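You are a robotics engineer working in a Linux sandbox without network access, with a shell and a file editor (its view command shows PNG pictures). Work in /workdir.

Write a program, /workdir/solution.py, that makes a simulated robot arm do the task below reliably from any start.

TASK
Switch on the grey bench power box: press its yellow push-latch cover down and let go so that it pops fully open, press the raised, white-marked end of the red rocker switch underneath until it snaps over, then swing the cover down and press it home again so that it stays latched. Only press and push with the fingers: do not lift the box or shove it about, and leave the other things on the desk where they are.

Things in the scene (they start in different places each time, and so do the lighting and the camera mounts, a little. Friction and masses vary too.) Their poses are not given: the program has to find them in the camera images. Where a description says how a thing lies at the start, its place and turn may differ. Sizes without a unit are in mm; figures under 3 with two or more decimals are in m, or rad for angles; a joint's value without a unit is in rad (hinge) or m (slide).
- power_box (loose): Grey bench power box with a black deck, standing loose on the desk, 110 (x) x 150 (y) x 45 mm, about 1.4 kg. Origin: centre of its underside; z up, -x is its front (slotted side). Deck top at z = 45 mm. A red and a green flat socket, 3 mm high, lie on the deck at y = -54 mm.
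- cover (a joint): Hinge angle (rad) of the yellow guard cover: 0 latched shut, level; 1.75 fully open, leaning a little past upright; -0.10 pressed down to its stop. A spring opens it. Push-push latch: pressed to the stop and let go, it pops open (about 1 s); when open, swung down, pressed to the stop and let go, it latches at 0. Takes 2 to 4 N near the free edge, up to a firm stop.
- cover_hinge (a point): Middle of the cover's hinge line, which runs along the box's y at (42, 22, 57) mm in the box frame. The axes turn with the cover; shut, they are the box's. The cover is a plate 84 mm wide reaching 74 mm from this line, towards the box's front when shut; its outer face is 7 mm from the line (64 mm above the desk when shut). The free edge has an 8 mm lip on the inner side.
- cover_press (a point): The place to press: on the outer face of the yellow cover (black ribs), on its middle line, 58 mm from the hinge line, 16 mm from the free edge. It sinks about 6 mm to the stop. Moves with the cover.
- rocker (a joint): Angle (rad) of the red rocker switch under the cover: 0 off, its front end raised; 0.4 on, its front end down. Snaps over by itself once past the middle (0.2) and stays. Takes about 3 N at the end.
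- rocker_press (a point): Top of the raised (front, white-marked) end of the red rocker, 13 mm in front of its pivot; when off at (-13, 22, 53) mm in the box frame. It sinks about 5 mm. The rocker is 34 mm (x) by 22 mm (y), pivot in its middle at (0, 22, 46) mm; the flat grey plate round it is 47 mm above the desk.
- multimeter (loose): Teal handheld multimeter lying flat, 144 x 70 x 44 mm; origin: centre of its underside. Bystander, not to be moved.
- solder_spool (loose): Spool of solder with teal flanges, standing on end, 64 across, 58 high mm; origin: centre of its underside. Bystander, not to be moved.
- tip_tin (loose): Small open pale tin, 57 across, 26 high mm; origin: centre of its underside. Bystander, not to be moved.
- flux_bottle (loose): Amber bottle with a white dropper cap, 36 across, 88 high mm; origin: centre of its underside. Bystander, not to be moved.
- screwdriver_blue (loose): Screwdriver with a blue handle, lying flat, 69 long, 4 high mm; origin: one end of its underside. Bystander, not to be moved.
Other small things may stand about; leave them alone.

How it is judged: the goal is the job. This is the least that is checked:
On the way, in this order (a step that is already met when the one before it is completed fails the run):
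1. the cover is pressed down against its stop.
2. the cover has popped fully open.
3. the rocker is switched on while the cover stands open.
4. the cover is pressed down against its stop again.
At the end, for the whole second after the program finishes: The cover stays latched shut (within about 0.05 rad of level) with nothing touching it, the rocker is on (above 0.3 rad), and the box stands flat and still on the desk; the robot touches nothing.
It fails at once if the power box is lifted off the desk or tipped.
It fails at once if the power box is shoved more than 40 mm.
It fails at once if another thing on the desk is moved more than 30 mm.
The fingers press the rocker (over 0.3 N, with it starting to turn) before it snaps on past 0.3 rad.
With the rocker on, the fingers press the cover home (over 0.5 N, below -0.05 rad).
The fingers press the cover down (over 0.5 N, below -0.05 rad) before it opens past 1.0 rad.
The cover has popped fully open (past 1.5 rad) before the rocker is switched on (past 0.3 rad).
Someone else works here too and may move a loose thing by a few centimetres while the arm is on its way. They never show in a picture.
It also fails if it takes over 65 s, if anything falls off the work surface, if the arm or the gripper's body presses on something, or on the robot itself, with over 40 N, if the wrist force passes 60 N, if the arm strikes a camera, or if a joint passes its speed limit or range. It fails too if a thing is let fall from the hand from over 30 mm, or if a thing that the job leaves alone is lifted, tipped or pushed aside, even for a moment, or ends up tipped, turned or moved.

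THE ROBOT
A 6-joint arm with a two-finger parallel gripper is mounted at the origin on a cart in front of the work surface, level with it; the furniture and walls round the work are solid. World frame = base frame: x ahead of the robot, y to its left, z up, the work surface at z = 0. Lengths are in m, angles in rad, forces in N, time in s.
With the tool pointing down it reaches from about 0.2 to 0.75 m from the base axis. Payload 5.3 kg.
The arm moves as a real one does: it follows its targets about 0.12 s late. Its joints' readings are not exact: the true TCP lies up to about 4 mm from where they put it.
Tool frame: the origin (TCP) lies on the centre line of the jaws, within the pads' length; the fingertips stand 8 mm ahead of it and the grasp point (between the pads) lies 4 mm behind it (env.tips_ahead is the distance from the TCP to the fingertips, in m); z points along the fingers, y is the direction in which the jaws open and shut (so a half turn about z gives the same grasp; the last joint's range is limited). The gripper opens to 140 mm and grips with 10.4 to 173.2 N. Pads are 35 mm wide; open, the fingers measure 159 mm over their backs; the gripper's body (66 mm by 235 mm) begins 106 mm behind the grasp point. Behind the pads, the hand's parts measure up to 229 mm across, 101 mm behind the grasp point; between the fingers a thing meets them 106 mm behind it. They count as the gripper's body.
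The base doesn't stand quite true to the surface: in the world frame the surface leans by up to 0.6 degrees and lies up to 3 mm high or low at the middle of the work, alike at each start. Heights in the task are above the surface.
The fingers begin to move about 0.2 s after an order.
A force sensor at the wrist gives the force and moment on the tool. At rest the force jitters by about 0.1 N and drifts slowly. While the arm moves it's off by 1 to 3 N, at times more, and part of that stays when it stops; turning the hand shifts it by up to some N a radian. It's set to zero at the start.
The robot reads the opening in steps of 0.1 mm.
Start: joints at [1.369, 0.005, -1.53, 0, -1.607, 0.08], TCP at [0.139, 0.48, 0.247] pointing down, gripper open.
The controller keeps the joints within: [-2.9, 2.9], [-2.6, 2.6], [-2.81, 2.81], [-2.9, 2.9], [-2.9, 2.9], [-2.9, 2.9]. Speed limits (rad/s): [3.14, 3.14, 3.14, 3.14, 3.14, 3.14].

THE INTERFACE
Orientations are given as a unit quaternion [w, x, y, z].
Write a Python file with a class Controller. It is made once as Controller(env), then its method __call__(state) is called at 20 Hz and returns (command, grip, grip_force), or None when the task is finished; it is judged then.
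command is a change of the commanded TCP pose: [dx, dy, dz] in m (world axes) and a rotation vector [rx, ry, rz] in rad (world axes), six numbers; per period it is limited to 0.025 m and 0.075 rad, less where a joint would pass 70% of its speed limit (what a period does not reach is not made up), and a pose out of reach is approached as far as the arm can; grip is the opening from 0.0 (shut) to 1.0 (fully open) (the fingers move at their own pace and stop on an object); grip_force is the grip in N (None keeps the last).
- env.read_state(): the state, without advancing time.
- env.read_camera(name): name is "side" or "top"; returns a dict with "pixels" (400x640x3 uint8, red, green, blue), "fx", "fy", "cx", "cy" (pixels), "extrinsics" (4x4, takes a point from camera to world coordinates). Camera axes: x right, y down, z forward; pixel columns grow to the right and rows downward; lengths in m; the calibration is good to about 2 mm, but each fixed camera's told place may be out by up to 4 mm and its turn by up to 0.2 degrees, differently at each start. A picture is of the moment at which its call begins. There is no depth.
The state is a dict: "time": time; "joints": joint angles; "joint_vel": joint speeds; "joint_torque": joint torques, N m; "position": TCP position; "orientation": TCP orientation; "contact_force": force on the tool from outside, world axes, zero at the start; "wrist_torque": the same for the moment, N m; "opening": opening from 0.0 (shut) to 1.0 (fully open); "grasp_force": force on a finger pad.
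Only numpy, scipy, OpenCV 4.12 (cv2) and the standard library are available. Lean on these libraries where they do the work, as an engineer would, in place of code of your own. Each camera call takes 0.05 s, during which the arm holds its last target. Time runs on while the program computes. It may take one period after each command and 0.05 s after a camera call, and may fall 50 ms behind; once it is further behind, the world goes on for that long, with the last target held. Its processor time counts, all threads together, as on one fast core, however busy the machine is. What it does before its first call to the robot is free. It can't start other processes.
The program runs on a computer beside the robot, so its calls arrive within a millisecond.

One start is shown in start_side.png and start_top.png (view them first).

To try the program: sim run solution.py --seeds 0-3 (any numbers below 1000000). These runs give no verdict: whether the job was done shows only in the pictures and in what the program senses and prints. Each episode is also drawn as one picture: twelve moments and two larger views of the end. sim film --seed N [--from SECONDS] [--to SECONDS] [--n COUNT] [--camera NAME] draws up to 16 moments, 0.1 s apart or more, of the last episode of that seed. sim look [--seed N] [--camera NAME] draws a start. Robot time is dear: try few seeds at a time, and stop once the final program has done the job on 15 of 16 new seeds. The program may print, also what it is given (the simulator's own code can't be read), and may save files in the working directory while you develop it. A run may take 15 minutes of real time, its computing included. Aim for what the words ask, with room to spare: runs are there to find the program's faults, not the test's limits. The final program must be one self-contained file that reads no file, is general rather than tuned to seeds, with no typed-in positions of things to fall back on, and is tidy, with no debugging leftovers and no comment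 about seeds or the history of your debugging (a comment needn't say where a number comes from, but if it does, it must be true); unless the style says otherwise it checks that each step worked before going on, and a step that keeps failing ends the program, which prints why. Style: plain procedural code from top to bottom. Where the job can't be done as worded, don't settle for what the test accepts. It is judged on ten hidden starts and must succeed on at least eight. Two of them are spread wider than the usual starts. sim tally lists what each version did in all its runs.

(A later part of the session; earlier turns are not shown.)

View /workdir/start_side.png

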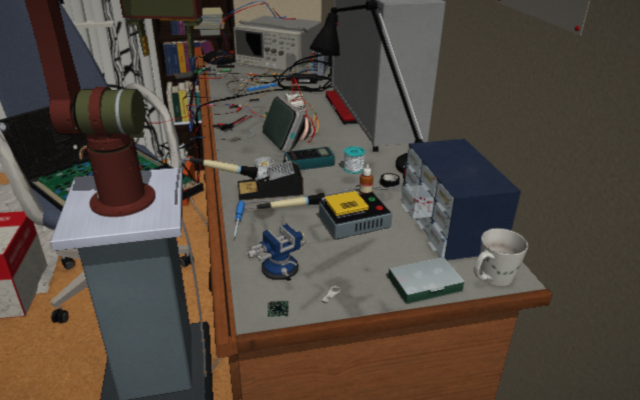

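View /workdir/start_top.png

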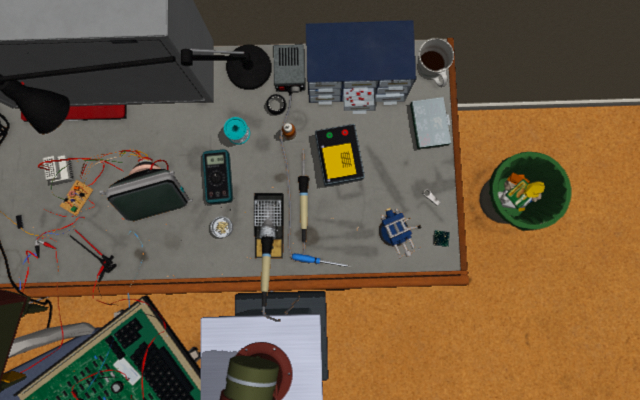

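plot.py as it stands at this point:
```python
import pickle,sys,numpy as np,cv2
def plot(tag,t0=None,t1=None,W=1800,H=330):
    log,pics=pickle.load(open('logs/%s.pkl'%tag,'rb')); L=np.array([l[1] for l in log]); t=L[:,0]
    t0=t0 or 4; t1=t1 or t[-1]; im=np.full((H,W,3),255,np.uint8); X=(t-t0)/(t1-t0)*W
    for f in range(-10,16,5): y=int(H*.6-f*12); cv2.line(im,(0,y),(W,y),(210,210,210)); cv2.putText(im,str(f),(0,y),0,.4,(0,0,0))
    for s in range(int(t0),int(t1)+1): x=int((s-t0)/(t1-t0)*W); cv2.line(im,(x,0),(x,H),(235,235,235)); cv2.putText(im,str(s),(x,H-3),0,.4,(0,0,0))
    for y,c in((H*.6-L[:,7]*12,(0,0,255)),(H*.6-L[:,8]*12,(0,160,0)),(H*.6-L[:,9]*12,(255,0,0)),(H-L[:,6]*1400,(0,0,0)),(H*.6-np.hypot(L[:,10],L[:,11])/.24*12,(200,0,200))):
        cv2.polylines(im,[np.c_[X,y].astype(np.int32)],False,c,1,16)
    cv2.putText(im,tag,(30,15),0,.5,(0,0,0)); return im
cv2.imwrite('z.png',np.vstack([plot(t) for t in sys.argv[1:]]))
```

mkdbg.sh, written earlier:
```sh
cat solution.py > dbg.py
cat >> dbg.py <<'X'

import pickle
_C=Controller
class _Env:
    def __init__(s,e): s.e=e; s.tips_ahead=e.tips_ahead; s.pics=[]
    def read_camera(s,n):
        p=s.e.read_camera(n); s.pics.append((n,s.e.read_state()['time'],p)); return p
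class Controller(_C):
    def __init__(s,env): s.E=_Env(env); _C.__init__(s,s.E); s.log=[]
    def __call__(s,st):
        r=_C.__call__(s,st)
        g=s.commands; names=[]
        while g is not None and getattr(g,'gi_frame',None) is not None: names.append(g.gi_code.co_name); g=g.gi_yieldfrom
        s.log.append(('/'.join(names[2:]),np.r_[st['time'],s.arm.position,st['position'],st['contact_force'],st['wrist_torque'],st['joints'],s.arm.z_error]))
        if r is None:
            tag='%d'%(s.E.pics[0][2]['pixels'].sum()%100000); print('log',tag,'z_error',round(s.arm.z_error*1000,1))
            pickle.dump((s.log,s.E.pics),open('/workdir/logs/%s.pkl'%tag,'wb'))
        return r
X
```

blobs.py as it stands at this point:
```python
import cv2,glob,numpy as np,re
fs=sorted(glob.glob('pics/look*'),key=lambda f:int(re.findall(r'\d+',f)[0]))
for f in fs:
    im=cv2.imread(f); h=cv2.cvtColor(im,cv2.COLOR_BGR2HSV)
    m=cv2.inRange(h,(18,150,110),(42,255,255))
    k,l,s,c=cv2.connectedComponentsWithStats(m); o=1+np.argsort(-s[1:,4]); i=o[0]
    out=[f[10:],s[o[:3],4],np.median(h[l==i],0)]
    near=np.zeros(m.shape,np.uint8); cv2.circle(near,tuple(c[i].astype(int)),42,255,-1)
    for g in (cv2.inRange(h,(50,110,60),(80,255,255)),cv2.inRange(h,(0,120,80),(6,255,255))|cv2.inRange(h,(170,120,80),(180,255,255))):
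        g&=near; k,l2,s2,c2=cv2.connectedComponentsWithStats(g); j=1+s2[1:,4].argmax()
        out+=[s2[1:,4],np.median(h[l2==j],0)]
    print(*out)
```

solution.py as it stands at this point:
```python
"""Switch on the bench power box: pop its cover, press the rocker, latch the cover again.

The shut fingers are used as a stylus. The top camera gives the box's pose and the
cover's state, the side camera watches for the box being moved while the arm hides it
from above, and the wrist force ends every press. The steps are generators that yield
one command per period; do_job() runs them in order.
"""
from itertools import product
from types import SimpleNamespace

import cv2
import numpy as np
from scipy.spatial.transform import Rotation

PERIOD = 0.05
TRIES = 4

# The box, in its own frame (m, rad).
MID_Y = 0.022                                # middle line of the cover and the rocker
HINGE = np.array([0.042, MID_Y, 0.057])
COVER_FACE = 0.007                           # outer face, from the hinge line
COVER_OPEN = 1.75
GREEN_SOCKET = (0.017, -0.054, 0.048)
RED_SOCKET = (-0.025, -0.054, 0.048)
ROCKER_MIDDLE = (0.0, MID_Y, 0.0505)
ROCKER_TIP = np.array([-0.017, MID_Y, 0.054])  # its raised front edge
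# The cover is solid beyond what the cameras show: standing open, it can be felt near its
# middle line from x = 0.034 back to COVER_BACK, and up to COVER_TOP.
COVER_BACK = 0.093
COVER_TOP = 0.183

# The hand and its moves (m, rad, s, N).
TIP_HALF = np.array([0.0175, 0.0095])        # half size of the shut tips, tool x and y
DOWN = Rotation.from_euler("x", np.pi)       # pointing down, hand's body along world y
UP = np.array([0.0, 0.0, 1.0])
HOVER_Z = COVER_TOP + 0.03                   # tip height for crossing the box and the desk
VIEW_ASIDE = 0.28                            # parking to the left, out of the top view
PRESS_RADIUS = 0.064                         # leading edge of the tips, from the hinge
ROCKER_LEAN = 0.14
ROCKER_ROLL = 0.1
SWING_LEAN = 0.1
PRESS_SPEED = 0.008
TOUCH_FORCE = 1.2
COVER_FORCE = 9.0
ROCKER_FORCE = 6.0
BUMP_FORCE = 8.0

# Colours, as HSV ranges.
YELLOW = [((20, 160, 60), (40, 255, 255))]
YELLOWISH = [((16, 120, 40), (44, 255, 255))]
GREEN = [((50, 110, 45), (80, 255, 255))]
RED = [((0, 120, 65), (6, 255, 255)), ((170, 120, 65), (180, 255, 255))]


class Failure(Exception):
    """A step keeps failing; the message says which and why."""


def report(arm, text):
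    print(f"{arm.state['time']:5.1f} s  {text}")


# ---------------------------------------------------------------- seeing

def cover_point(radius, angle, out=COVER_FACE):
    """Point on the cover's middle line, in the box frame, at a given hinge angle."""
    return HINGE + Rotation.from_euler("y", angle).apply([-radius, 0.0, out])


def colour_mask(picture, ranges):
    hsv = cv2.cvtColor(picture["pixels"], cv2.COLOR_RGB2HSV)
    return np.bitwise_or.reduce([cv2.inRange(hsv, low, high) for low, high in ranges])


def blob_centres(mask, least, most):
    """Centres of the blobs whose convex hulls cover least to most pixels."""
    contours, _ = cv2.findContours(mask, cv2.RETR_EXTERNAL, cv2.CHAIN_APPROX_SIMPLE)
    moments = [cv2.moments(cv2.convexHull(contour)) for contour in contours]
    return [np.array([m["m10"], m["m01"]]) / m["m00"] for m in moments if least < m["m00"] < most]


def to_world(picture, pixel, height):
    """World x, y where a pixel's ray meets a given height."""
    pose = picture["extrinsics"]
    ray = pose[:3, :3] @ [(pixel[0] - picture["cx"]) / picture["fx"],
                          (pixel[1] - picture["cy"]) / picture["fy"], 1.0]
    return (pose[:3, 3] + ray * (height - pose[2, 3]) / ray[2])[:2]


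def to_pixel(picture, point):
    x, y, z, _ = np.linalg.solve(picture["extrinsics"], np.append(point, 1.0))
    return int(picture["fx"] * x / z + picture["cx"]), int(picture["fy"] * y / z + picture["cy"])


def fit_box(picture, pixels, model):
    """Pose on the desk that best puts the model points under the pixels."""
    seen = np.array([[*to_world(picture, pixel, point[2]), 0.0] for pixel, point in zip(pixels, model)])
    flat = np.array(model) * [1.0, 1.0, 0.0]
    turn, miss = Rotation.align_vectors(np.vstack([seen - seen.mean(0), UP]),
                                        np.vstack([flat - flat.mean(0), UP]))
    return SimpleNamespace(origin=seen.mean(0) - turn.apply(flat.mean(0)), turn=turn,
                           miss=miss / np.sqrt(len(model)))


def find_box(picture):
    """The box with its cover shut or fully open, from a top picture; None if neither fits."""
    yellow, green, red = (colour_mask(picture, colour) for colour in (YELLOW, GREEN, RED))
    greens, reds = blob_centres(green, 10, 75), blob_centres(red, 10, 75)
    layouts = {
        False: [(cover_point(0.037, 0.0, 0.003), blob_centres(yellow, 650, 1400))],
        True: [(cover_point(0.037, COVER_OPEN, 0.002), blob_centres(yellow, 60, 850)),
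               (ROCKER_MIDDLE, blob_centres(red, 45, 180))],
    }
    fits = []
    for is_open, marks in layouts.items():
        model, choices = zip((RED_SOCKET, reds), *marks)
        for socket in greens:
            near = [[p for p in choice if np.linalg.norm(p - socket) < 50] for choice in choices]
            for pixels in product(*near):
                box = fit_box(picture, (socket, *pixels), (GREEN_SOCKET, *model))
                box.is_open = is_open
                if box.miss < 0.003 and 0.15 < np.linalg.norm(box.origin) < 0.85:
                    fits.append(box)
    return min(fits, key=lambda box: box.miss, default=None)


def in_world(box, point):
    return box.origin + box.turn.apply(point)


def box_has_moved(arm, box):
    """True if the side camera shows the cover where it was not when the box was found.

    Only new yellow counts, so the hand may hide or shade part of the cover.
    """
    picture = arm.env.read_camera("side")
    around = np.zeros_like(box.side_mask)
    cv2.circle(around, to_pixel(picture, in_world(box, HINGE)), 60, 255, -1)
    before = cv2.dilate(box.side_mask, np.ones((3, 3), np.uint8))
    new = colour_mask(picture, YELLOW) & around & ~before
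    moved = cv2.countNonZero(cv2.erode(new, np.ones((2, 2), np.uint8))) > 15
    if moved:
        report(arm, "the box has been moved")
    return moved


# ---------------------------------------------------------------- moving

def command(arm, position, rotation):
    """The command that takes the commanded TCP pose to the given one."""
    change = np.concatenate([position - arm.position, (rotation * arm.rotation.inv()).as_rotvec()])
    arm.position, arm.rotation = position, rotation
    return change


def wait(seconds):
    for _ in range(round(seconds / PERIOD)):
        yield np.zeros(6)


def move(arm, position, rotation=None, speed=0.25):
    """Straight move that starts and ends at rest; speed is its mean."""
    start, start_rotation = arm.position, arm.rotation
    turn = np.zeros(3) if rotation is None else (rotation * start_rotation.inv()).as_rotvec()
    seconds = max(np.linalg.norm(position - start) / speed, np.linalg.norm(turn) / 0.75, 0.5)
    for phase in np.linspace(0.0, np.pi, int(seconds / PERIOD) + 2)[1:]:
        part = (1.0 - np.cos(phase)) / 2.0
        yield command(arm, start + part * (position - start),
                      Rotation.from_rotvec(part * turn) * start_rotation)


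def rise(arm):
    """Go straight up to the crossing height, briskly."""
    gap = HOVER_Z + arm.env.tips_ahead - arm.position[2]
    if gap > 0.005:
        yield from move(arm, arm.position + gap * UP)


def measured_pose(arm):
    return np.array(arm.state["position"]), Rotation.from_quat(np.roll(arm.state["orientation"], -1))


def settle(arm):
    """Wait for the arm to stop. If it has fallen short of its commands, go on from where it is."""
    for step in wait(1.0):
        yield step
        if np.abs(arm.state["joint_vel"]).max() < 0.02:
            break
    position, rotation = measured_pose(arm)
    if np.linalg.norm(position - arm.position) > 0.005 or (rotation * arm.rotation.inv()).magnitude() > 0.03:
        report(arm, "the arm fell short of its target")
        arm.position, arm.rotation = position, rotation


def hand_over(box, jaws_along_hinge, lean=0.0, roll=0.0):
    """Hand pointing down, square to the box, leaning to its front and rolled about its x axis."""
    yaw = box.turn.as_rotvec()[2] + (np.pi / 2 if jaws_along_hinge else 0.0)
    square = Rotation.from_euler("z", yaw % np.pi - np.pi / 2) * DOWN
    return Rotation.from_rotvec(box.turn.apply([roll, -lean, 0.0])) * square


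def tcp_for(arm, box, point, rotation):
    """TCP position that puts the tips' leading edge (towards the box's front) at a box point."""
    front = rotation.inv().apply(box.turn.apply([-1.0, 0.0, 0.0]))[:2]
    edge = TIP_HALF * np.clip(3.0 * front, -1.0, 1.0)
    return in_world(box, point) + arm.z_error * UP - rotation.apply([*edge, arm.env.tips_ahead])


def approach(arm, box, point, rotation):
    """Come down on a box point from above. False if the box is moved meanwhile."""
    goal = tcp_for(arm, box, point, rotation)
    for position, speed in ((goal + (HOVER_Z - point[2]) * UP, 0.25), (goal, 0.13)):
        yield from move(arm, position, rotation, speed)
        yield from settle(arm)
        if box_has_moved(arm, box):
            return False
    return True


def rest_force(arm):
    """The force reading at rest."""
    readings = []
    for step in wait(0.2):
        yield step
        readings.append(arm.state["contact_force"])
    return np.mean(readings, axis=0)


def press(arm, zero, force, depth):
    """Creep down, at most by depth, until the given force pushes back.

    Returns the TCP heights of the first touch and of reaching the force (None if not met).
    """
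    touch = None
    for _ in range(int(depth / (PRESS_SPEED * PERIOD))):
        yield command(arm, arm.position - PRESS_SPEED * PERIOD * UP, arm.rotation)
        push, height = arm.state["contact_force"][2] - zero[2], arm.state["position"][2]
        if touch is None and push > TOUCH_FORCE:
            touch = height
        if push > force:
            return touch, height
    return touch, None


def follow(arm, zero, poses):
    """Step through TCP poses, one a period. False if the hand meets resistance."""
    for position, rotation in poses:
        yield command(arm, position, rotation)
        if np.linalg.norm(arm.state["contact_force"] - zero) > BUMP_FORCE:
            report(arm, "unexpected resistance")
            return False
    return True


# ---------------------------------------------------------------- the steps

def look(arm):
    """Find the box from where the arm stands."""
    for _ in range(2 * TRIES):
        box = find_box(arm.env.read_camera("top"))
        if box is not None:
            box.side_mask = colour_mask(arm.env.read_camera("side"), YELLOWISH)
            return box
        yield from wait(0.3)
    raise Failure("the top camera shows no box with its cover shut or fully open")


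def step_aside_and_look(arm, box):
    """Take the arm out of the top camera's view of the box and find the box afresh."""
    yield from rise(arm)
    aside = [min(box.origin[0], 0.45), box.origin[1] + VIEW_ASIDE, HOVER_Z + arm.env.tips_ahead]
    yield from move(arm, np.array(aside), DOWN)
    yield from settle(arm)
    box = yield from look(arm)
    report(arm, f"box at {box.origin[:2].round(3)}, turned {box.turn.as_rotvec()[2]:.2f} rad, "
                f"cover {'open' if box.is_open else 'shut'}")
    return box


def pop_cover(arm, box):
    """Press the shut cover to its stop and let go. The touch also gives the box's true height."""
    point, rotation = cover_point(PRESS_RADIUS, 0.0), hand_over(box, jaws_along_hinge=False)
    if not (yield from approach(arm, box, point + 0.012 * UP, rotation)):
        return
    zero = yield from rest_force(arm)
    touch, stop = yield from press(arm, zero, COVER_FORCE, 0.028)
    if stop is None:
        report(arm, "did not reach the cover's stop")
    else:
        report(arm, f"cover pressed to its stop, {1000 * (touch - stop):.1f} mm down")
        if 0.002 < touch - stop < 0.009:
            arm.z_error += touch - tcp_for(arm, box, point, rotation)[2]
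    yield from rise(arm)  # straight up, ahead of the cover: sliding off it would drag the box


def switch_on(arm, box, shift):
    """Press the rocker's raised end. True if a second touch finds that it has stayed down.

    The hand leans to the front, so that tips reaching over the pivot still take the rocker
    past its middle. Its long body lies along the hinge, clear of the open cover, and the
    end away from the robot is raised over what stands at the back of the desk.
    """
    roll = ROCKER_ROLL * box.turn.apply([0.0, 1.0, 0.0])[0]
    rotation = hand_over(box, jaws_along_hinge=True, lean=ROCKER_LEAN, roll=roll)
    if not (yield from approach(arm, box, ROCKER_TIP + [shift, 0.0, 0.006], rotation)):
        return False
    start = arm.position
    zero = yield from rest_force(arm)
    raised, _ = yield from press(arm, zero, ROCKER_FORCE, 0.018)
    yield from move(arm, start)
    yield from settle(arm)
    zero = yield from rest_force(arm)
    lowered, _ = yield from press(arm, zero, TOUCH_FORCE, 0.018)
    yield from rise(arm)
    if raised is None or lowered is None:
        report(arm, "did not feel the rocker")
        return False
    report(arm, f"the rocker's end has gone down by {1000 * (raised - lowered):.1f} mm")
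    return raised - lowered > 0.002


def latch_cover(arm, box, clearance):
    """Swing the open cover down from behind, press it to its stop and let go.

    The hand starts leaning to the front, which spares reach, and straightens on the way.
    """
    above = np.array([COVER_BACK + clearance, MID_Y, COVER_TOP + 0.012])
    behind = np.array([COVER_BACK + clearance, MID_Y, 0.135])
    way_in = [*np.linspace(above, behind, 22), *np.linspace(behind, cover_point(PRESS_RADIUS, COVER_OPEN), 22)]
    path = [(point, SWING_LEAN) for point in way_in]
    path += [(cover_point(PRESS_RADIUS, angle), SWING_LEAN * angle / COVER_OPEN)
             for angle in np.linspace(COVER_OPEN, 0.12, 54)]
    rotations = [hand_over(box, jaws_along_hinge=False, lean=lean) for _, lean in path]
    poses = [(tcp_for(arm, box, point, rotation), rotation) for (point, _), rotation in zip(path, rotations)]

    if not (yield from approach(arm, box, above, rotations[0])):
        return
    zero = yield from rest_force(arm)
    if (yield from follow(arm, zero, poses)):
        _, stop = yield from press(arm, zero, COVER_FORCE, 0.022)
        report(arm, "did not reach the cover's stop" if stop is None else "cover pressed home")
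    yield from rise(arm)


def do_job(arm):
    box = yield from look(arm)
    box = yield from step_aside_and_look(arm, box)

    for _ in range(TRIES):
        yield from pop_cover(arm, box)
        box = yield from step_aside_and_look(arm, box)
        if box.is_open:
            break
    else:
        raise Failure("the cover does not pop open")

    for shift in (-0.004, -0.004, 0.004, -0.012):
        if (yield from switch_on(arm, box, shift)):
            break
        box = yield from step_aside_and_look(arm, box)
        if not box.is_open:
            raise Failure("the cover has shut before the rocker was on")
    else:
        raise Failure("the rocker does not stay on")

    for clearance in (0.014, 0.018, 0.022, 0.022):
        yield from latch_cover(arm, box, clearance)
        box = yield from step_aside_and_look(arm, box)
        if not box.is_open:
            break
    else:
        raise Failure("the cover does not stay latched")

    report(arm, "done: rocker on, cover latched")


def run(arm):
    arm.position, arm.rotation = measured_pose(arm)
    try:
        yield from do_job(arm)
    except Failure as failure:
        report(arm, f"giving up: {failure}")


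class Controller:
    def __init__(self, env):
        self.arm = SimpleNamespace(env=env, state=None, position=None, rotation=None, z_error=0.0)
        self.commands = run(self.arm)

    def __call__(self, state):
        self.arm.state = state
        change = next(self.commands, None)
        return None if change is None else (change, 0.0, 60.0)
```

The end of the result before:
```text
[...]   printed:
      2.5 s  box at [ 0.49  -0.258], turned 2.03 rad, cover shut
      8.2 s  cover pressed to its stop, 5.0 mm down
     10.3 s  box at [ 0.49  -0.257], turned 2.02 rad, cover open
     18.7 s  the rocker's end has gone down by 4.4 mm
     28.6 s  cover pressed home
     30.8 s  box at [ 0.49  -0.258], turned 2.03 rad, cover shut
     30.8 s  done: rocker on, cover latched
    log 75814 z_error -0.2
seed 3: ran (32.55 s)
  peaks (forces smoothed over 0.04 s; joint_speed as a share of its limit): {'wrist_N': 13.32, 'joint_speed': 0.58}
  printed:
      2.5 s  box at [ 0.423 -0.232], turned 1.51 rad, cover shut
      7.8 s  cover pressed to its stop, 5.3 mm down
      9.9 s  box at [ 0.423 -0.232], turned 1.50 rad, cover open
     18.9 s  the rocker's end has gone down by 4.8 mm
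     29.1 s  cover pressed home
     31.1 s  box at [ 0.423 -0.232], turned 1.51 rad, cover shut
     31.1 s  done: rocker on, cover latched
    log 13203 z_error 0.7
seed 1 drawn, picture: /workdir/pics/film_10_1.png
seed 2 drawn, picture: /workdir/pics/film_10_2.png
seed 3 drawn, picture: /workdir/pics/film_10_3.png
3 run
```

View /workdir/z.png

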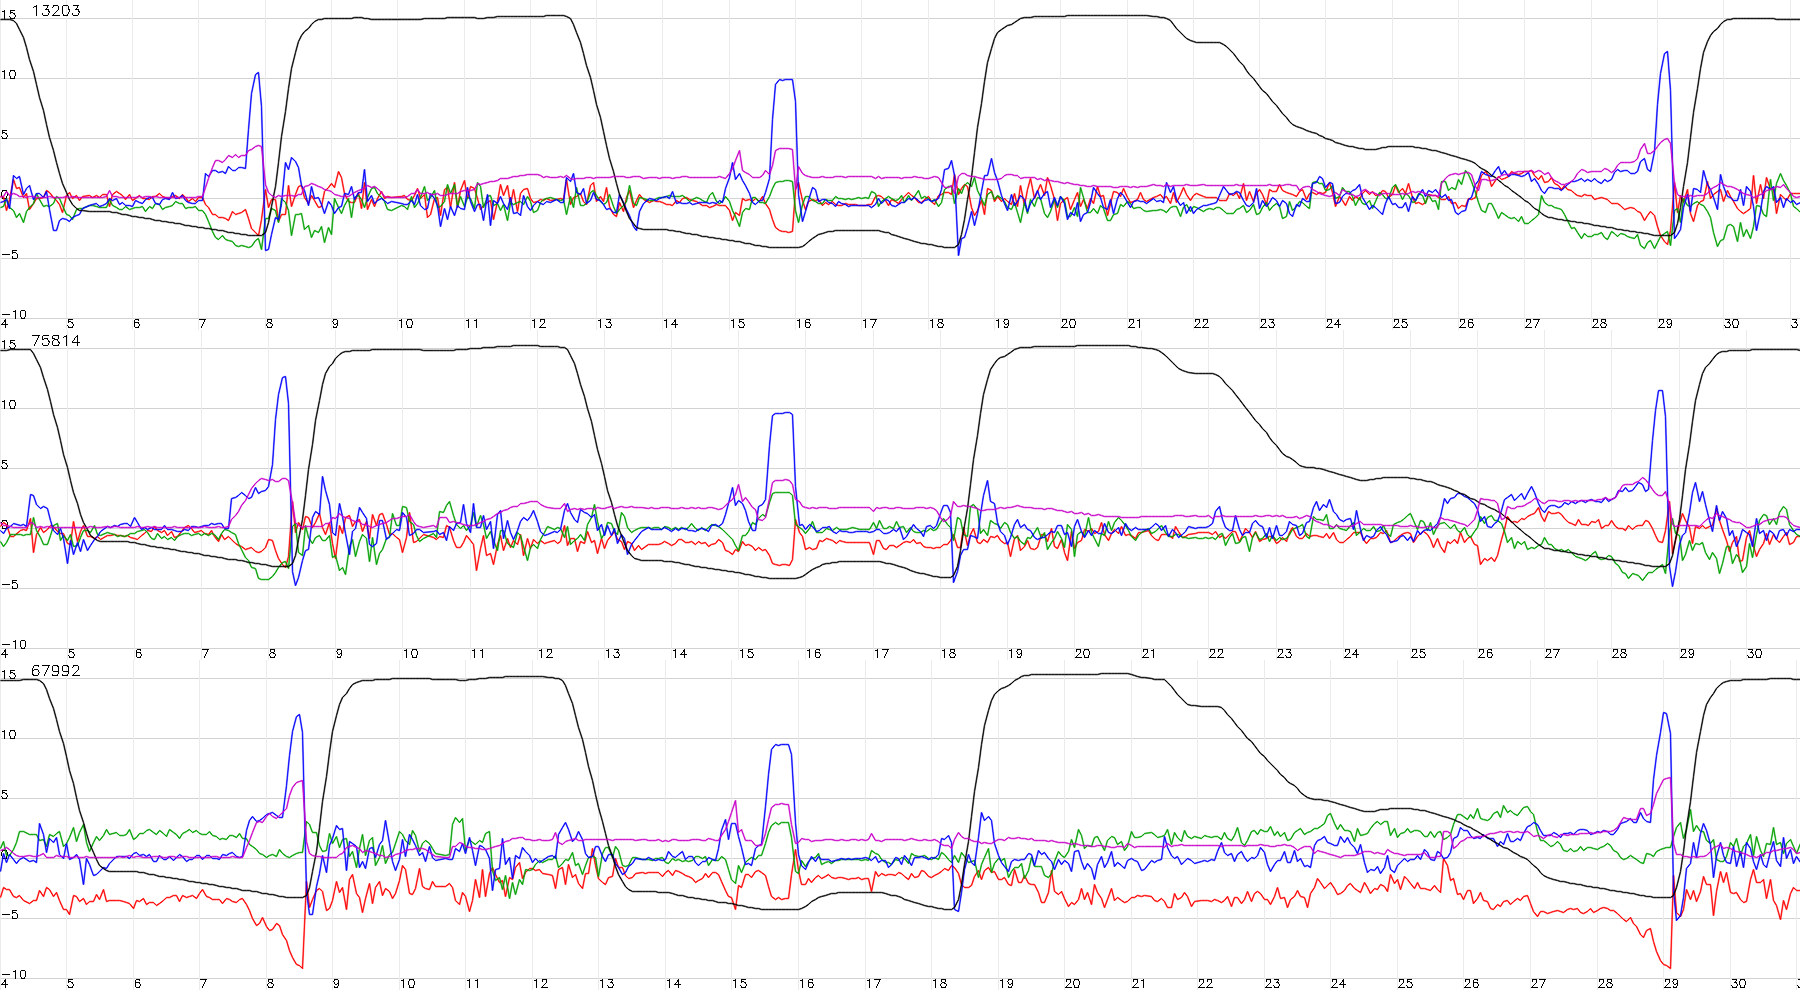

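```bash
cd /workdir; python3 - <<'E'
import re
s=open('solution.py').read()
def rep(a,b):
    global s
    assert s.count(a)==1,a
    s=s.replace(a,b)
rep('''    touch = None
    for _ in range(int(depth''','''    touch, last_push = None, 0.0
    for _ in range(int(depth''')
rep('''        if touch is None and push > TOUCH_FORCE:
            touch = height
        if push > force:
            return touch, height
''','''        if touch is None and min(push, last_push) > TOUCH_FORCE:  # one reading alone may be noise
            touch = height
        if touch is not None and push > force:
            return touch, height
        last_push = push
''')
rep('''    report(arm, f"the rocker's end has gone down by {1000 * (raised - lowered):.1f} mm")
    return raised - lowered > 0.002
''','''    arm.rocker_top = max(arm.rocker_top, raised)  # an earlier try may have switched it
    report(arm, f"the rocker's end has gone down by {1000 * (arm.rocker_top - lowered):.1f} mm")
    return arm.rocker_top - lowered > 0.0022
''')
rep('''SimpleNamespace(env=env, state=None, position=None, rotation=None, z_error=0.0)''','''SimpleNamespace(
            env=env, state=None,
            position=None, rotation=None,  # the commanded TCP pose
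            z_error=0.0,                   # felt less nominal height of the box
            rocker_top=-np.inf)            # highest TCP height at which the rocker was felt''')
open('solution.py','w').write(s)
E
sh mkdbg.sh; sim run dbg.py --seeds 5,11,15,20,30 || true; python3 plot.py $(ls -t logs | head -5 | sed 's/.pkl//')
```

View /workdir/z.png

```text
seed 5: ran (32.35 s)
  peaks (forces smoothed over 0.04 s; joint_speed as a share of its limit): {'wrist_N': 14.33, 'joint_speed': 0.39}
  printed:
      2.7 s  box at [ 0.502 -0.305], turned -1.37 rad, cover shut
      8.1 s  cover pressed to its stop, 4.7 mm down
     10.1 s  box at [ 0.502 -0.305], turned -1.37 rad, cover open
     18.9 s  the rocker's end has gone down by 4.9 mm
     28.9 s  cover pressed home
     30.9 s  box at [ 0.502 -0.305], turned -1.37 rad, cover shut
     30.9 s  done: rocker on, cover latched
    log 11647 z_error -0.9
seed 11: ran (32.1 s)
  peaks (forces smoothed over 0.04 s; joint_speed as a share of its limit): {'wrist_N': 13.31, 'joint_speed': 0.4}
  printed:
      2.6 s  box at [ 0.563 -0.281], turned -2.50 rad, cover shut
      8.3 s  cover pressed to its stop, 4.0 mm down
     10.4 s  box at [ 0.563 -0.281], turned -2.49 rad, cover open
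     18.6 s  the rocker's end has gone down by 3.6 mm
     28.5 s  cover pressed home
     30.7 s  box at [ 0.563 -0.281], turned -2.50 rad, cover shut
     30.7 s  done: rocker on, cover latched
    log 49071 z_error -1.5
seed 15: ran (31.8 s)
  peaks (forces smoothed over 0.04 s; joint_speed as a share of its limit): {'wrist_N': 12.43, 'joint_speed': 0.47}
  printed:
      2.6 s  box at [ 0.448 -0.265], turned -2.48 rad, cover shut
      8.1 s  cover pressed to its stop, 4.5 mm down
     10.2 s  box at [ 0.448 -0.266], turned -2.48 rad, cover open
     18.4 s  the rocker's end has gone down by 4.7 mm
     28.3 s  cover pressed home
     30.4 s  box at [ 0.448 -0.265], turned -2.48 rad, cover shut
     30.4 s  done: rocker on, cover latched
    log 26741 z_error -0.4
seed 20: ran (33.55 s)
  peaks (forces smoothed over 0.04 s; joint_speed as a share of its limit): {'wrist_N': 12.42, 'joint_speed': 0.51}
  printed:
      2.9 s  box at [ 0.549 -0.349], turned 1.52 rad, cover shut
      8.6 s  cover pressed to its stop, 5.3 mm down
     10.7 s  box at [ 0.55  -0.348], turned 1.50 rad, cover open
     20.0 s  the rocker's end has gone down by 5.2 mm
     30.1 s  cover pressed home
     32.1 s  box at [ 0.549 -0.349], turned 1.52 rad, cover shut
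     32.1 s  done: rocker on, cover latched
    log 56737 z_error -1.2
seed 30: ran (33.5 s)
  peaks (forces smoothed over 0.04 s; joint_speed as a share of its limit): {'wrist_N': 14.39, 'joint_speed': 0.5}
  printed:
      2.7 s  box at [ 0.573 -0.298], turned -0.43 rad, cover shut
      8.8 s  cover pressed to its stop, 5.1 mm down
     11.2 s  box at [ 0.573 -0.298], turned -0.44 rad, cover open
     19.6 s  the rocker's end has gone down by 4.9 mm
     29.6 s  cover pressed home
     32.1 s  box at [ 0.573 -0.298], turned -0.43 rad, cover shut
     32.1 s  done: rocker on, cover latched
    log 75799 z_error -1.3
seed 5 drawn, picture: /workdir/pics/film_15_5.png
seed 11 drawn, picture: /workdir/pics/film_15_11.png
seed 15 drawn, picture: /workdir/pics/film_15_15.png
seed 20 drawn, picture: /workdir/pics/film_15_20.png
seed 30 drawn, picture: /workdir/pics/film_15_30.png
5 run
```

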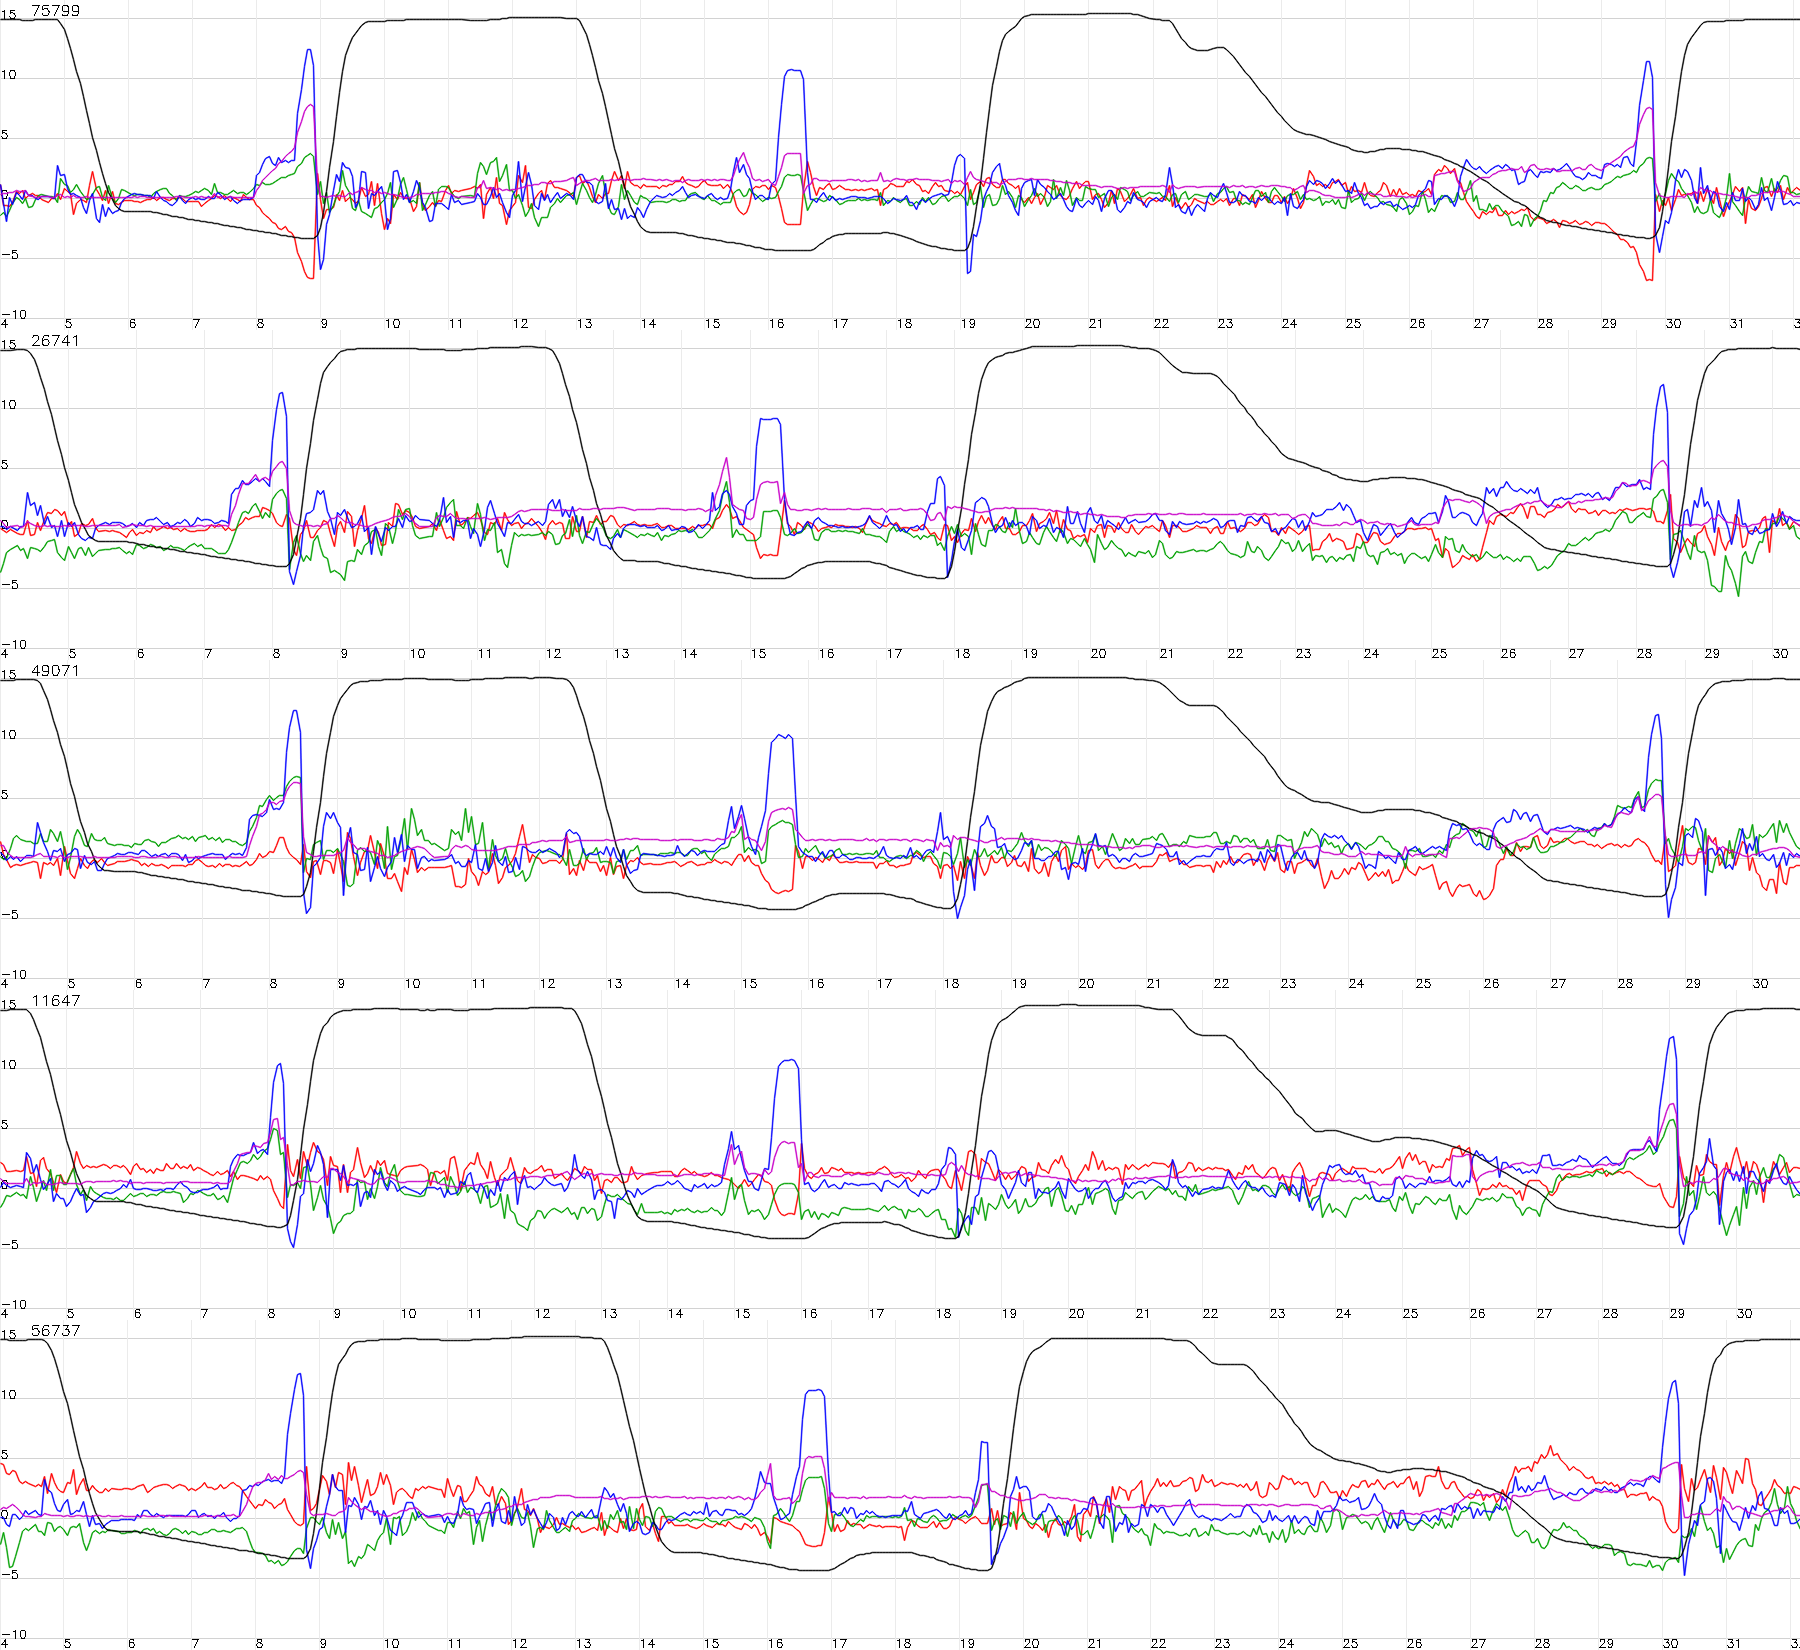

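```bash
cd /workdir; cat > chk.py <<'E'
import pickle,glob,numpy as np,cv2,solution as S,os,sys
from types import SimpleNamespace as N
A=[];D=[]
for f in sorted(glob.glob('logs/*'),key=os.path.getmtime)[-int(sys.argv[1]):]:
    log,pics=pickle.load(open(f,'rb')); tops=[i for i,p in enumerate(pics) if p[0]=='top']
    bs=[S.find_box(pics[i][2]) for i in tops]
    res=[]
    for i,(n,t,c) in enumerate(pics):
        if n=='top': b=S.find_box(c); b.side_mask=S.colour_mask(pics[i+1][2],S.YELLOWISH); k=i; continue
        if i==k+1: continue
        r=''
        for d in [(0,0,0)]+[(.015*np.cos(a),.015*np.sin(a),0) for a in np.arange(8)*np.pi/4]:
            p=S.in_world(b,S.HINGE); sh=np.subtract(S.to_pixel(c,p+d),S.to_pixel(c,p))
            c2=dict(c,pixels=np.roll(c['pixels'],(sh[1],sh[0]),(0,1)))
            S.report=lambda *a:None
            r+='M' if S.box_has_moved(N(env=N(read_camera=lambda n:c2)),b) else '.'
        res.append(r)
    print(f,[round(b.miss*1000,1) for b in bs],'shift',[round(np.linalg.norm(b.origin-bs[0].origin)*1000,1) for b in bs],*res)
    b=bs[2]; sides=[p for p in pics if p[0]=='side']
    cr=lambda c:cv2.resize(cv2.getRectSubPix(c['pixels'],(28,28),S.to_pixel(c,S.in_world(b,S.ROCKER_MIDDLE)))[:,:,::-1],(224,224),interpolation=cv2.INTER_CUBIC)
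    A.append(np.vstack([cr(pics[tops[2]+1][2]),cr(sides[-2][2])]))
    a,z=pics[0][2]['pixels'],pics[-2][2]['pixels']
    D.append(np.clip(cv2.absdiff(a,z)[40:310,170:480]*3.,0,255).astype(np.uint8))
while len(D)%4: D.append(D[0]*0)
cv2.imwrite('z.png',np.hstack(A[:8])); cv2.imwrite('z2.png',np.vstack([np.hstack(D[i:i+4]) for i in range(0,len(D),4)]))
E
python3 chk.py 8
```

View /workdir/z.png

View /workdir/pics/film_15_30.png

```text
logs/67992.pkl [np.float64(0.4), np.float64(0.3), np.float64(1.3), np.float64(0.3)] shift [np.float64(0.0), np.float64(0.1), np.float64(0.2), np.float64(0.1)] .MM.MMMMM .MM.MMMMM .MM.MMM.M .M....M.M .MM.MMM.M .MM.MMM.M
logs/75814.pkl [np.float64(0.3), np.float64(0.4), np.float64(0.9), np.float64(0.3)] shift [np.float64(0.0), np.float64(0.2), np.float64(0.2), np.float64(0.3)] .MMMMM.MM .MMMMM.MM .MMMMM..M ....MM... .MMMMM..M .MMMMM..M
logs/13203.pkl [np.float64(0.3), np.float64(0.4), np.float64(1.1), np.float64(0.3)] shift [np.float64(0.0), np.float64(0.0), np.float64(0.3), np.float64(0.0)] .MMMMM.MM .MMMMM.MM .M..MMMMM .M..MMMMM .M..MMMMM .M..MMMMM
logs/56737.pkl [np.float64(0.5), np.float64(0.5), np.float64(1.4), np.float64(0.5)] shift [np.float64(0.0), np.float64(0.0), np.float64(0.7), np.float64(0.0)] .MMMMMMMM .MMMMMMMM .MMMMMMMM .M..MMM.M .MMMMMMMM .MMMMMMMM
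logs/11647.pkl [np.float64(0.2), np.float64(0.2), np.float64(1.5), np.float64(0.3)] shift [np.float64(0.0), np.float64(0.1), np.float64(0.3), np.float64(0.1)] .MMMMMMMM .MM.MMMMM .MMMMMMMM .MMMMMMMM .MMMMMMMM .MMMMMMMM
logs/49071.pkl [np.float64(0.2), np.float64(0.3), np.float64(0.7), np.float64(0.3)] shift [np.float64(0.0), np.float64(0.1), np.float64(0.1), np.float64(0.1)] .MMMM.M.M .MMMM.M.M .MM.MMM.M .MM.MMM.M .MM.MMM.M .MM.MMM.M
logs/26741.pkl [np.float64(0.4), np.float64(0.4), np.float64(1.5), np.float64(0.4)] shift [np.float64(0.0), np.float64(0.0), np.float64(0.7), np.float64(0.1)] .MM..MMMM .MM..MMMM .MM.MMM.M .MMMMMM.M .MM.MMM.M .MM.MMM.M
logs/75799.pkl [np.float64(0.2), np.float64(0.2), np.float64(1.1), np.float64(0.2)] shift [np.float64(0.0), np.float64(0.1), np.float64(0.4), np.float64(0.1)] .MMMMMM.M .M..MMM.M .M..MM..M .M..MM..M .M..MM..M .M..MM..M
```

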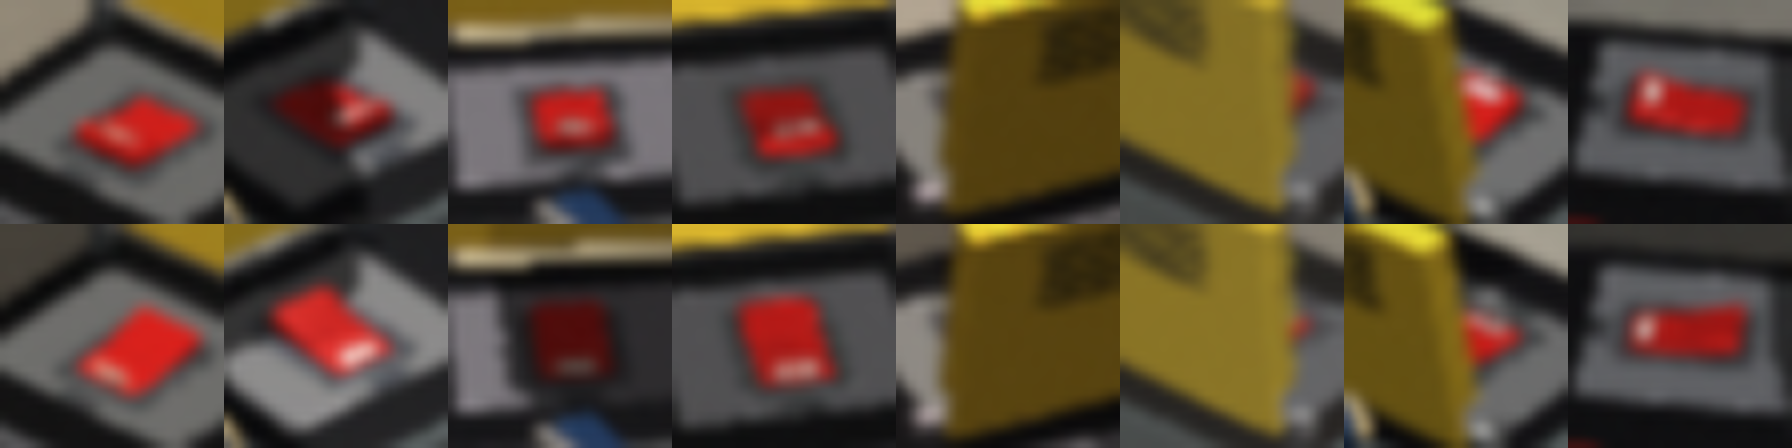

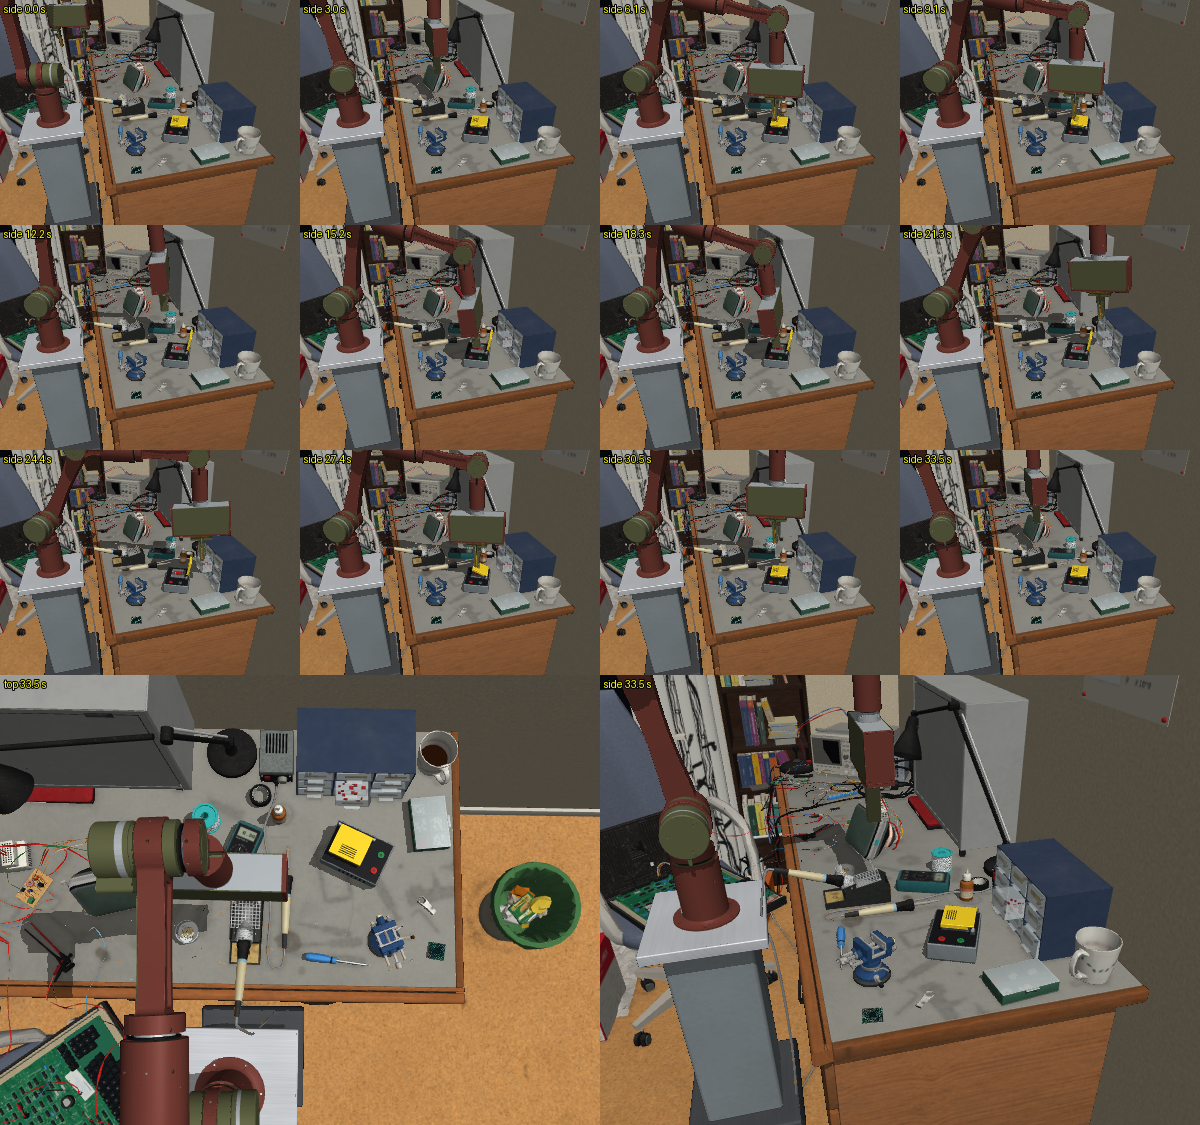

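```bash
cd /workdir; cat > t2.py <<'E'
import pickle,glob,numpy as np,cv2,solution as S
GL=[((44,70,20),(86,255,255))]
S.YELLOW=[((20,160,40),(40,255,255))]; S.GREEN=[((50,110,30),(80,255,255))]; S.RED=[((0,120,40),(6,255,255)),((170,120,40),(180,255,255))]
YL=[((16,120,25),(44,255,255))]
out={}
tops=[]
for f in glob.glob('logs/*'):
    log,pics=pickle.load(open(f,'rb'))
    for i,(n,t,c) in enumerate(pics):
        if n=='top': b=S.find_box(c); ref=pics[i+1][2]; k=i; tops.append((c,b)); continue
        if i==k+1: continue
        for name,now,bef,dil,er in (('y d',S.YELLOW,YL,3,1),('yg d',S.YELLOW+S.GREEN,YL+GL,3,1),('yg e',S.YELLOW+S.GREEN,YL+GL,1,2),('yg',S.YELLOW+S.GREEN,YL+GL,1,1),('yg de',S.YELLOW+S.GREEN,YL+GL,3,2)):
          m0=cv2.dilate(S.colour_mask(ref,bef),np.ones((dil,dil),np.uint8)); m=S.colour_mask(c,now); p=S.in_world(b,S.HINGE)
          ar=np.zeros_like(m); cv2.circle(ar,S.to_pixel(c,p),60,255,-1)
          for r in (0,.015,.025):
            for a in np.arange(8 if r else 1)*np.pi/4:
              sh=np.subtract(S.to_pixel(c,p+[r*np.cos(a),r*np.sin(a),0]),S.to_pixel(c,p))
              out.setdefault((name,r),[]).append(cv2.countNonZero(cv2.erode(np.roll(m,(sh[1],sh[0]),(0,1))&ar&~m0,np.ones((er,er),np.uint8))))
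for k,v in out.items(): print(k,np.percentile(v,[0,2,10,50,90,100]))
ext=tops[0][0]
for f in glob.glob('pics/look*'):
    c=dict(ext,pixels=cv2.imread(f)[:,:,::-1].copy()); tops.append((c,S.find_box(c)))
for g in (1.25,1,.6,.4,.33):
    r=[(S.find_box(dict(c,pixels=np.clip(c['pixels']*g,0,255).astype(np.uint8))),b) for c,b in tops]
    ok=[(x,b) for x,b in r if x and b]
    print(g,len(ok),len(r),max(x.miss for x,b in ok),max(np.linalg.norm(x.origin-b.origin) for x,b in ok),all(x.is_open==b.is_open for x,b in ok))
ar={}
for c,b in tops:
    for n,col,pt in (('g',S.GREEN,S.GREEN_SOCKET),('r',S.RED,S.RED_SOCKET),('rock',S.RED,S.ROCKER_MIDDLE),('y%d'%b.is_open,S.YELLOW,S.cover_point(.037,1.75*b.is_open,.002))):
        if n=='rock' and not b.is_open: continue
        u=S.to_pixel(c,S.in_world(b,pt)); cs=[cv2.convexHull(x) for x in cv2.findContours(S.colour_mask(c,col),0,2)[0]]
        ar.setdefault(n,[]).append(max(cv2.contourArea(x) for x in cs if cv2.pointPolygonTest(x,u,True)>-1))
for k,v in ar.items(): print(k,min(v),max(v))
E
python3 t2.py
```

```text
('y d', 0) [0. 0. 0. 0. 1. 3.]
('y d', 0.015) [  0.    13.66  43.3   87.5  163.   209.  ]
('y d', 0.025) [  0.    52.32 113.   188.   282.7  378.  ]
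('yg d', 0) [0. 0. 0. 0. 1. 3.]
('yg d', 0.015) [  6.    23.66  53.3  103.5  187.   233.  ]
('yg d', 0.025) [ 23.    81.58 130.   216.5  311.7  424.  ]
('yg e', 0) [0. 0. 0. 0. 0. 0.]
('yg e', 0.015) [  5.   21.   47.3  94.  168.7 205. ]
('yg e', 0.025) [ 16.    66.64 115.   191.   286.7  388.  ]
('yg', 0) [ 0.  0.  0.  0.  3. 16.]
('yg', 0.015) [ 20.    63.64 110.   167.5  252.7  296.  ]
('yg', 0.025) [ 34.  118.  186.3 267.  372.7 480. ]
('yg de', 0) [0. 0. 0. 0. 0. 0.]
('yg de', 0.015) [  0.    2.    9.   42.5 114.7 163. ]
('yg de', 0.025) [ 10.    36.98  69.3  143.5  243.   333.  ]
1.25 62 62 0.0015379922243070317 0.0003006045433952487 True
1 62 62 0.0015379922243070317 0.0 True
0.6 62 62 0.0017182141277345443 0.0006974123520791669 True
0.4 60 62 0.002610506927538454 0.0012035522961309603 True
0.33 57 62 0.0027002187848624948 0.0013307634531729592 True
g 26.0 41.0
r 29.5 41.5
y0 898.5 1026.5
rock 94.5 108.5
y1 175.5 442.5
```

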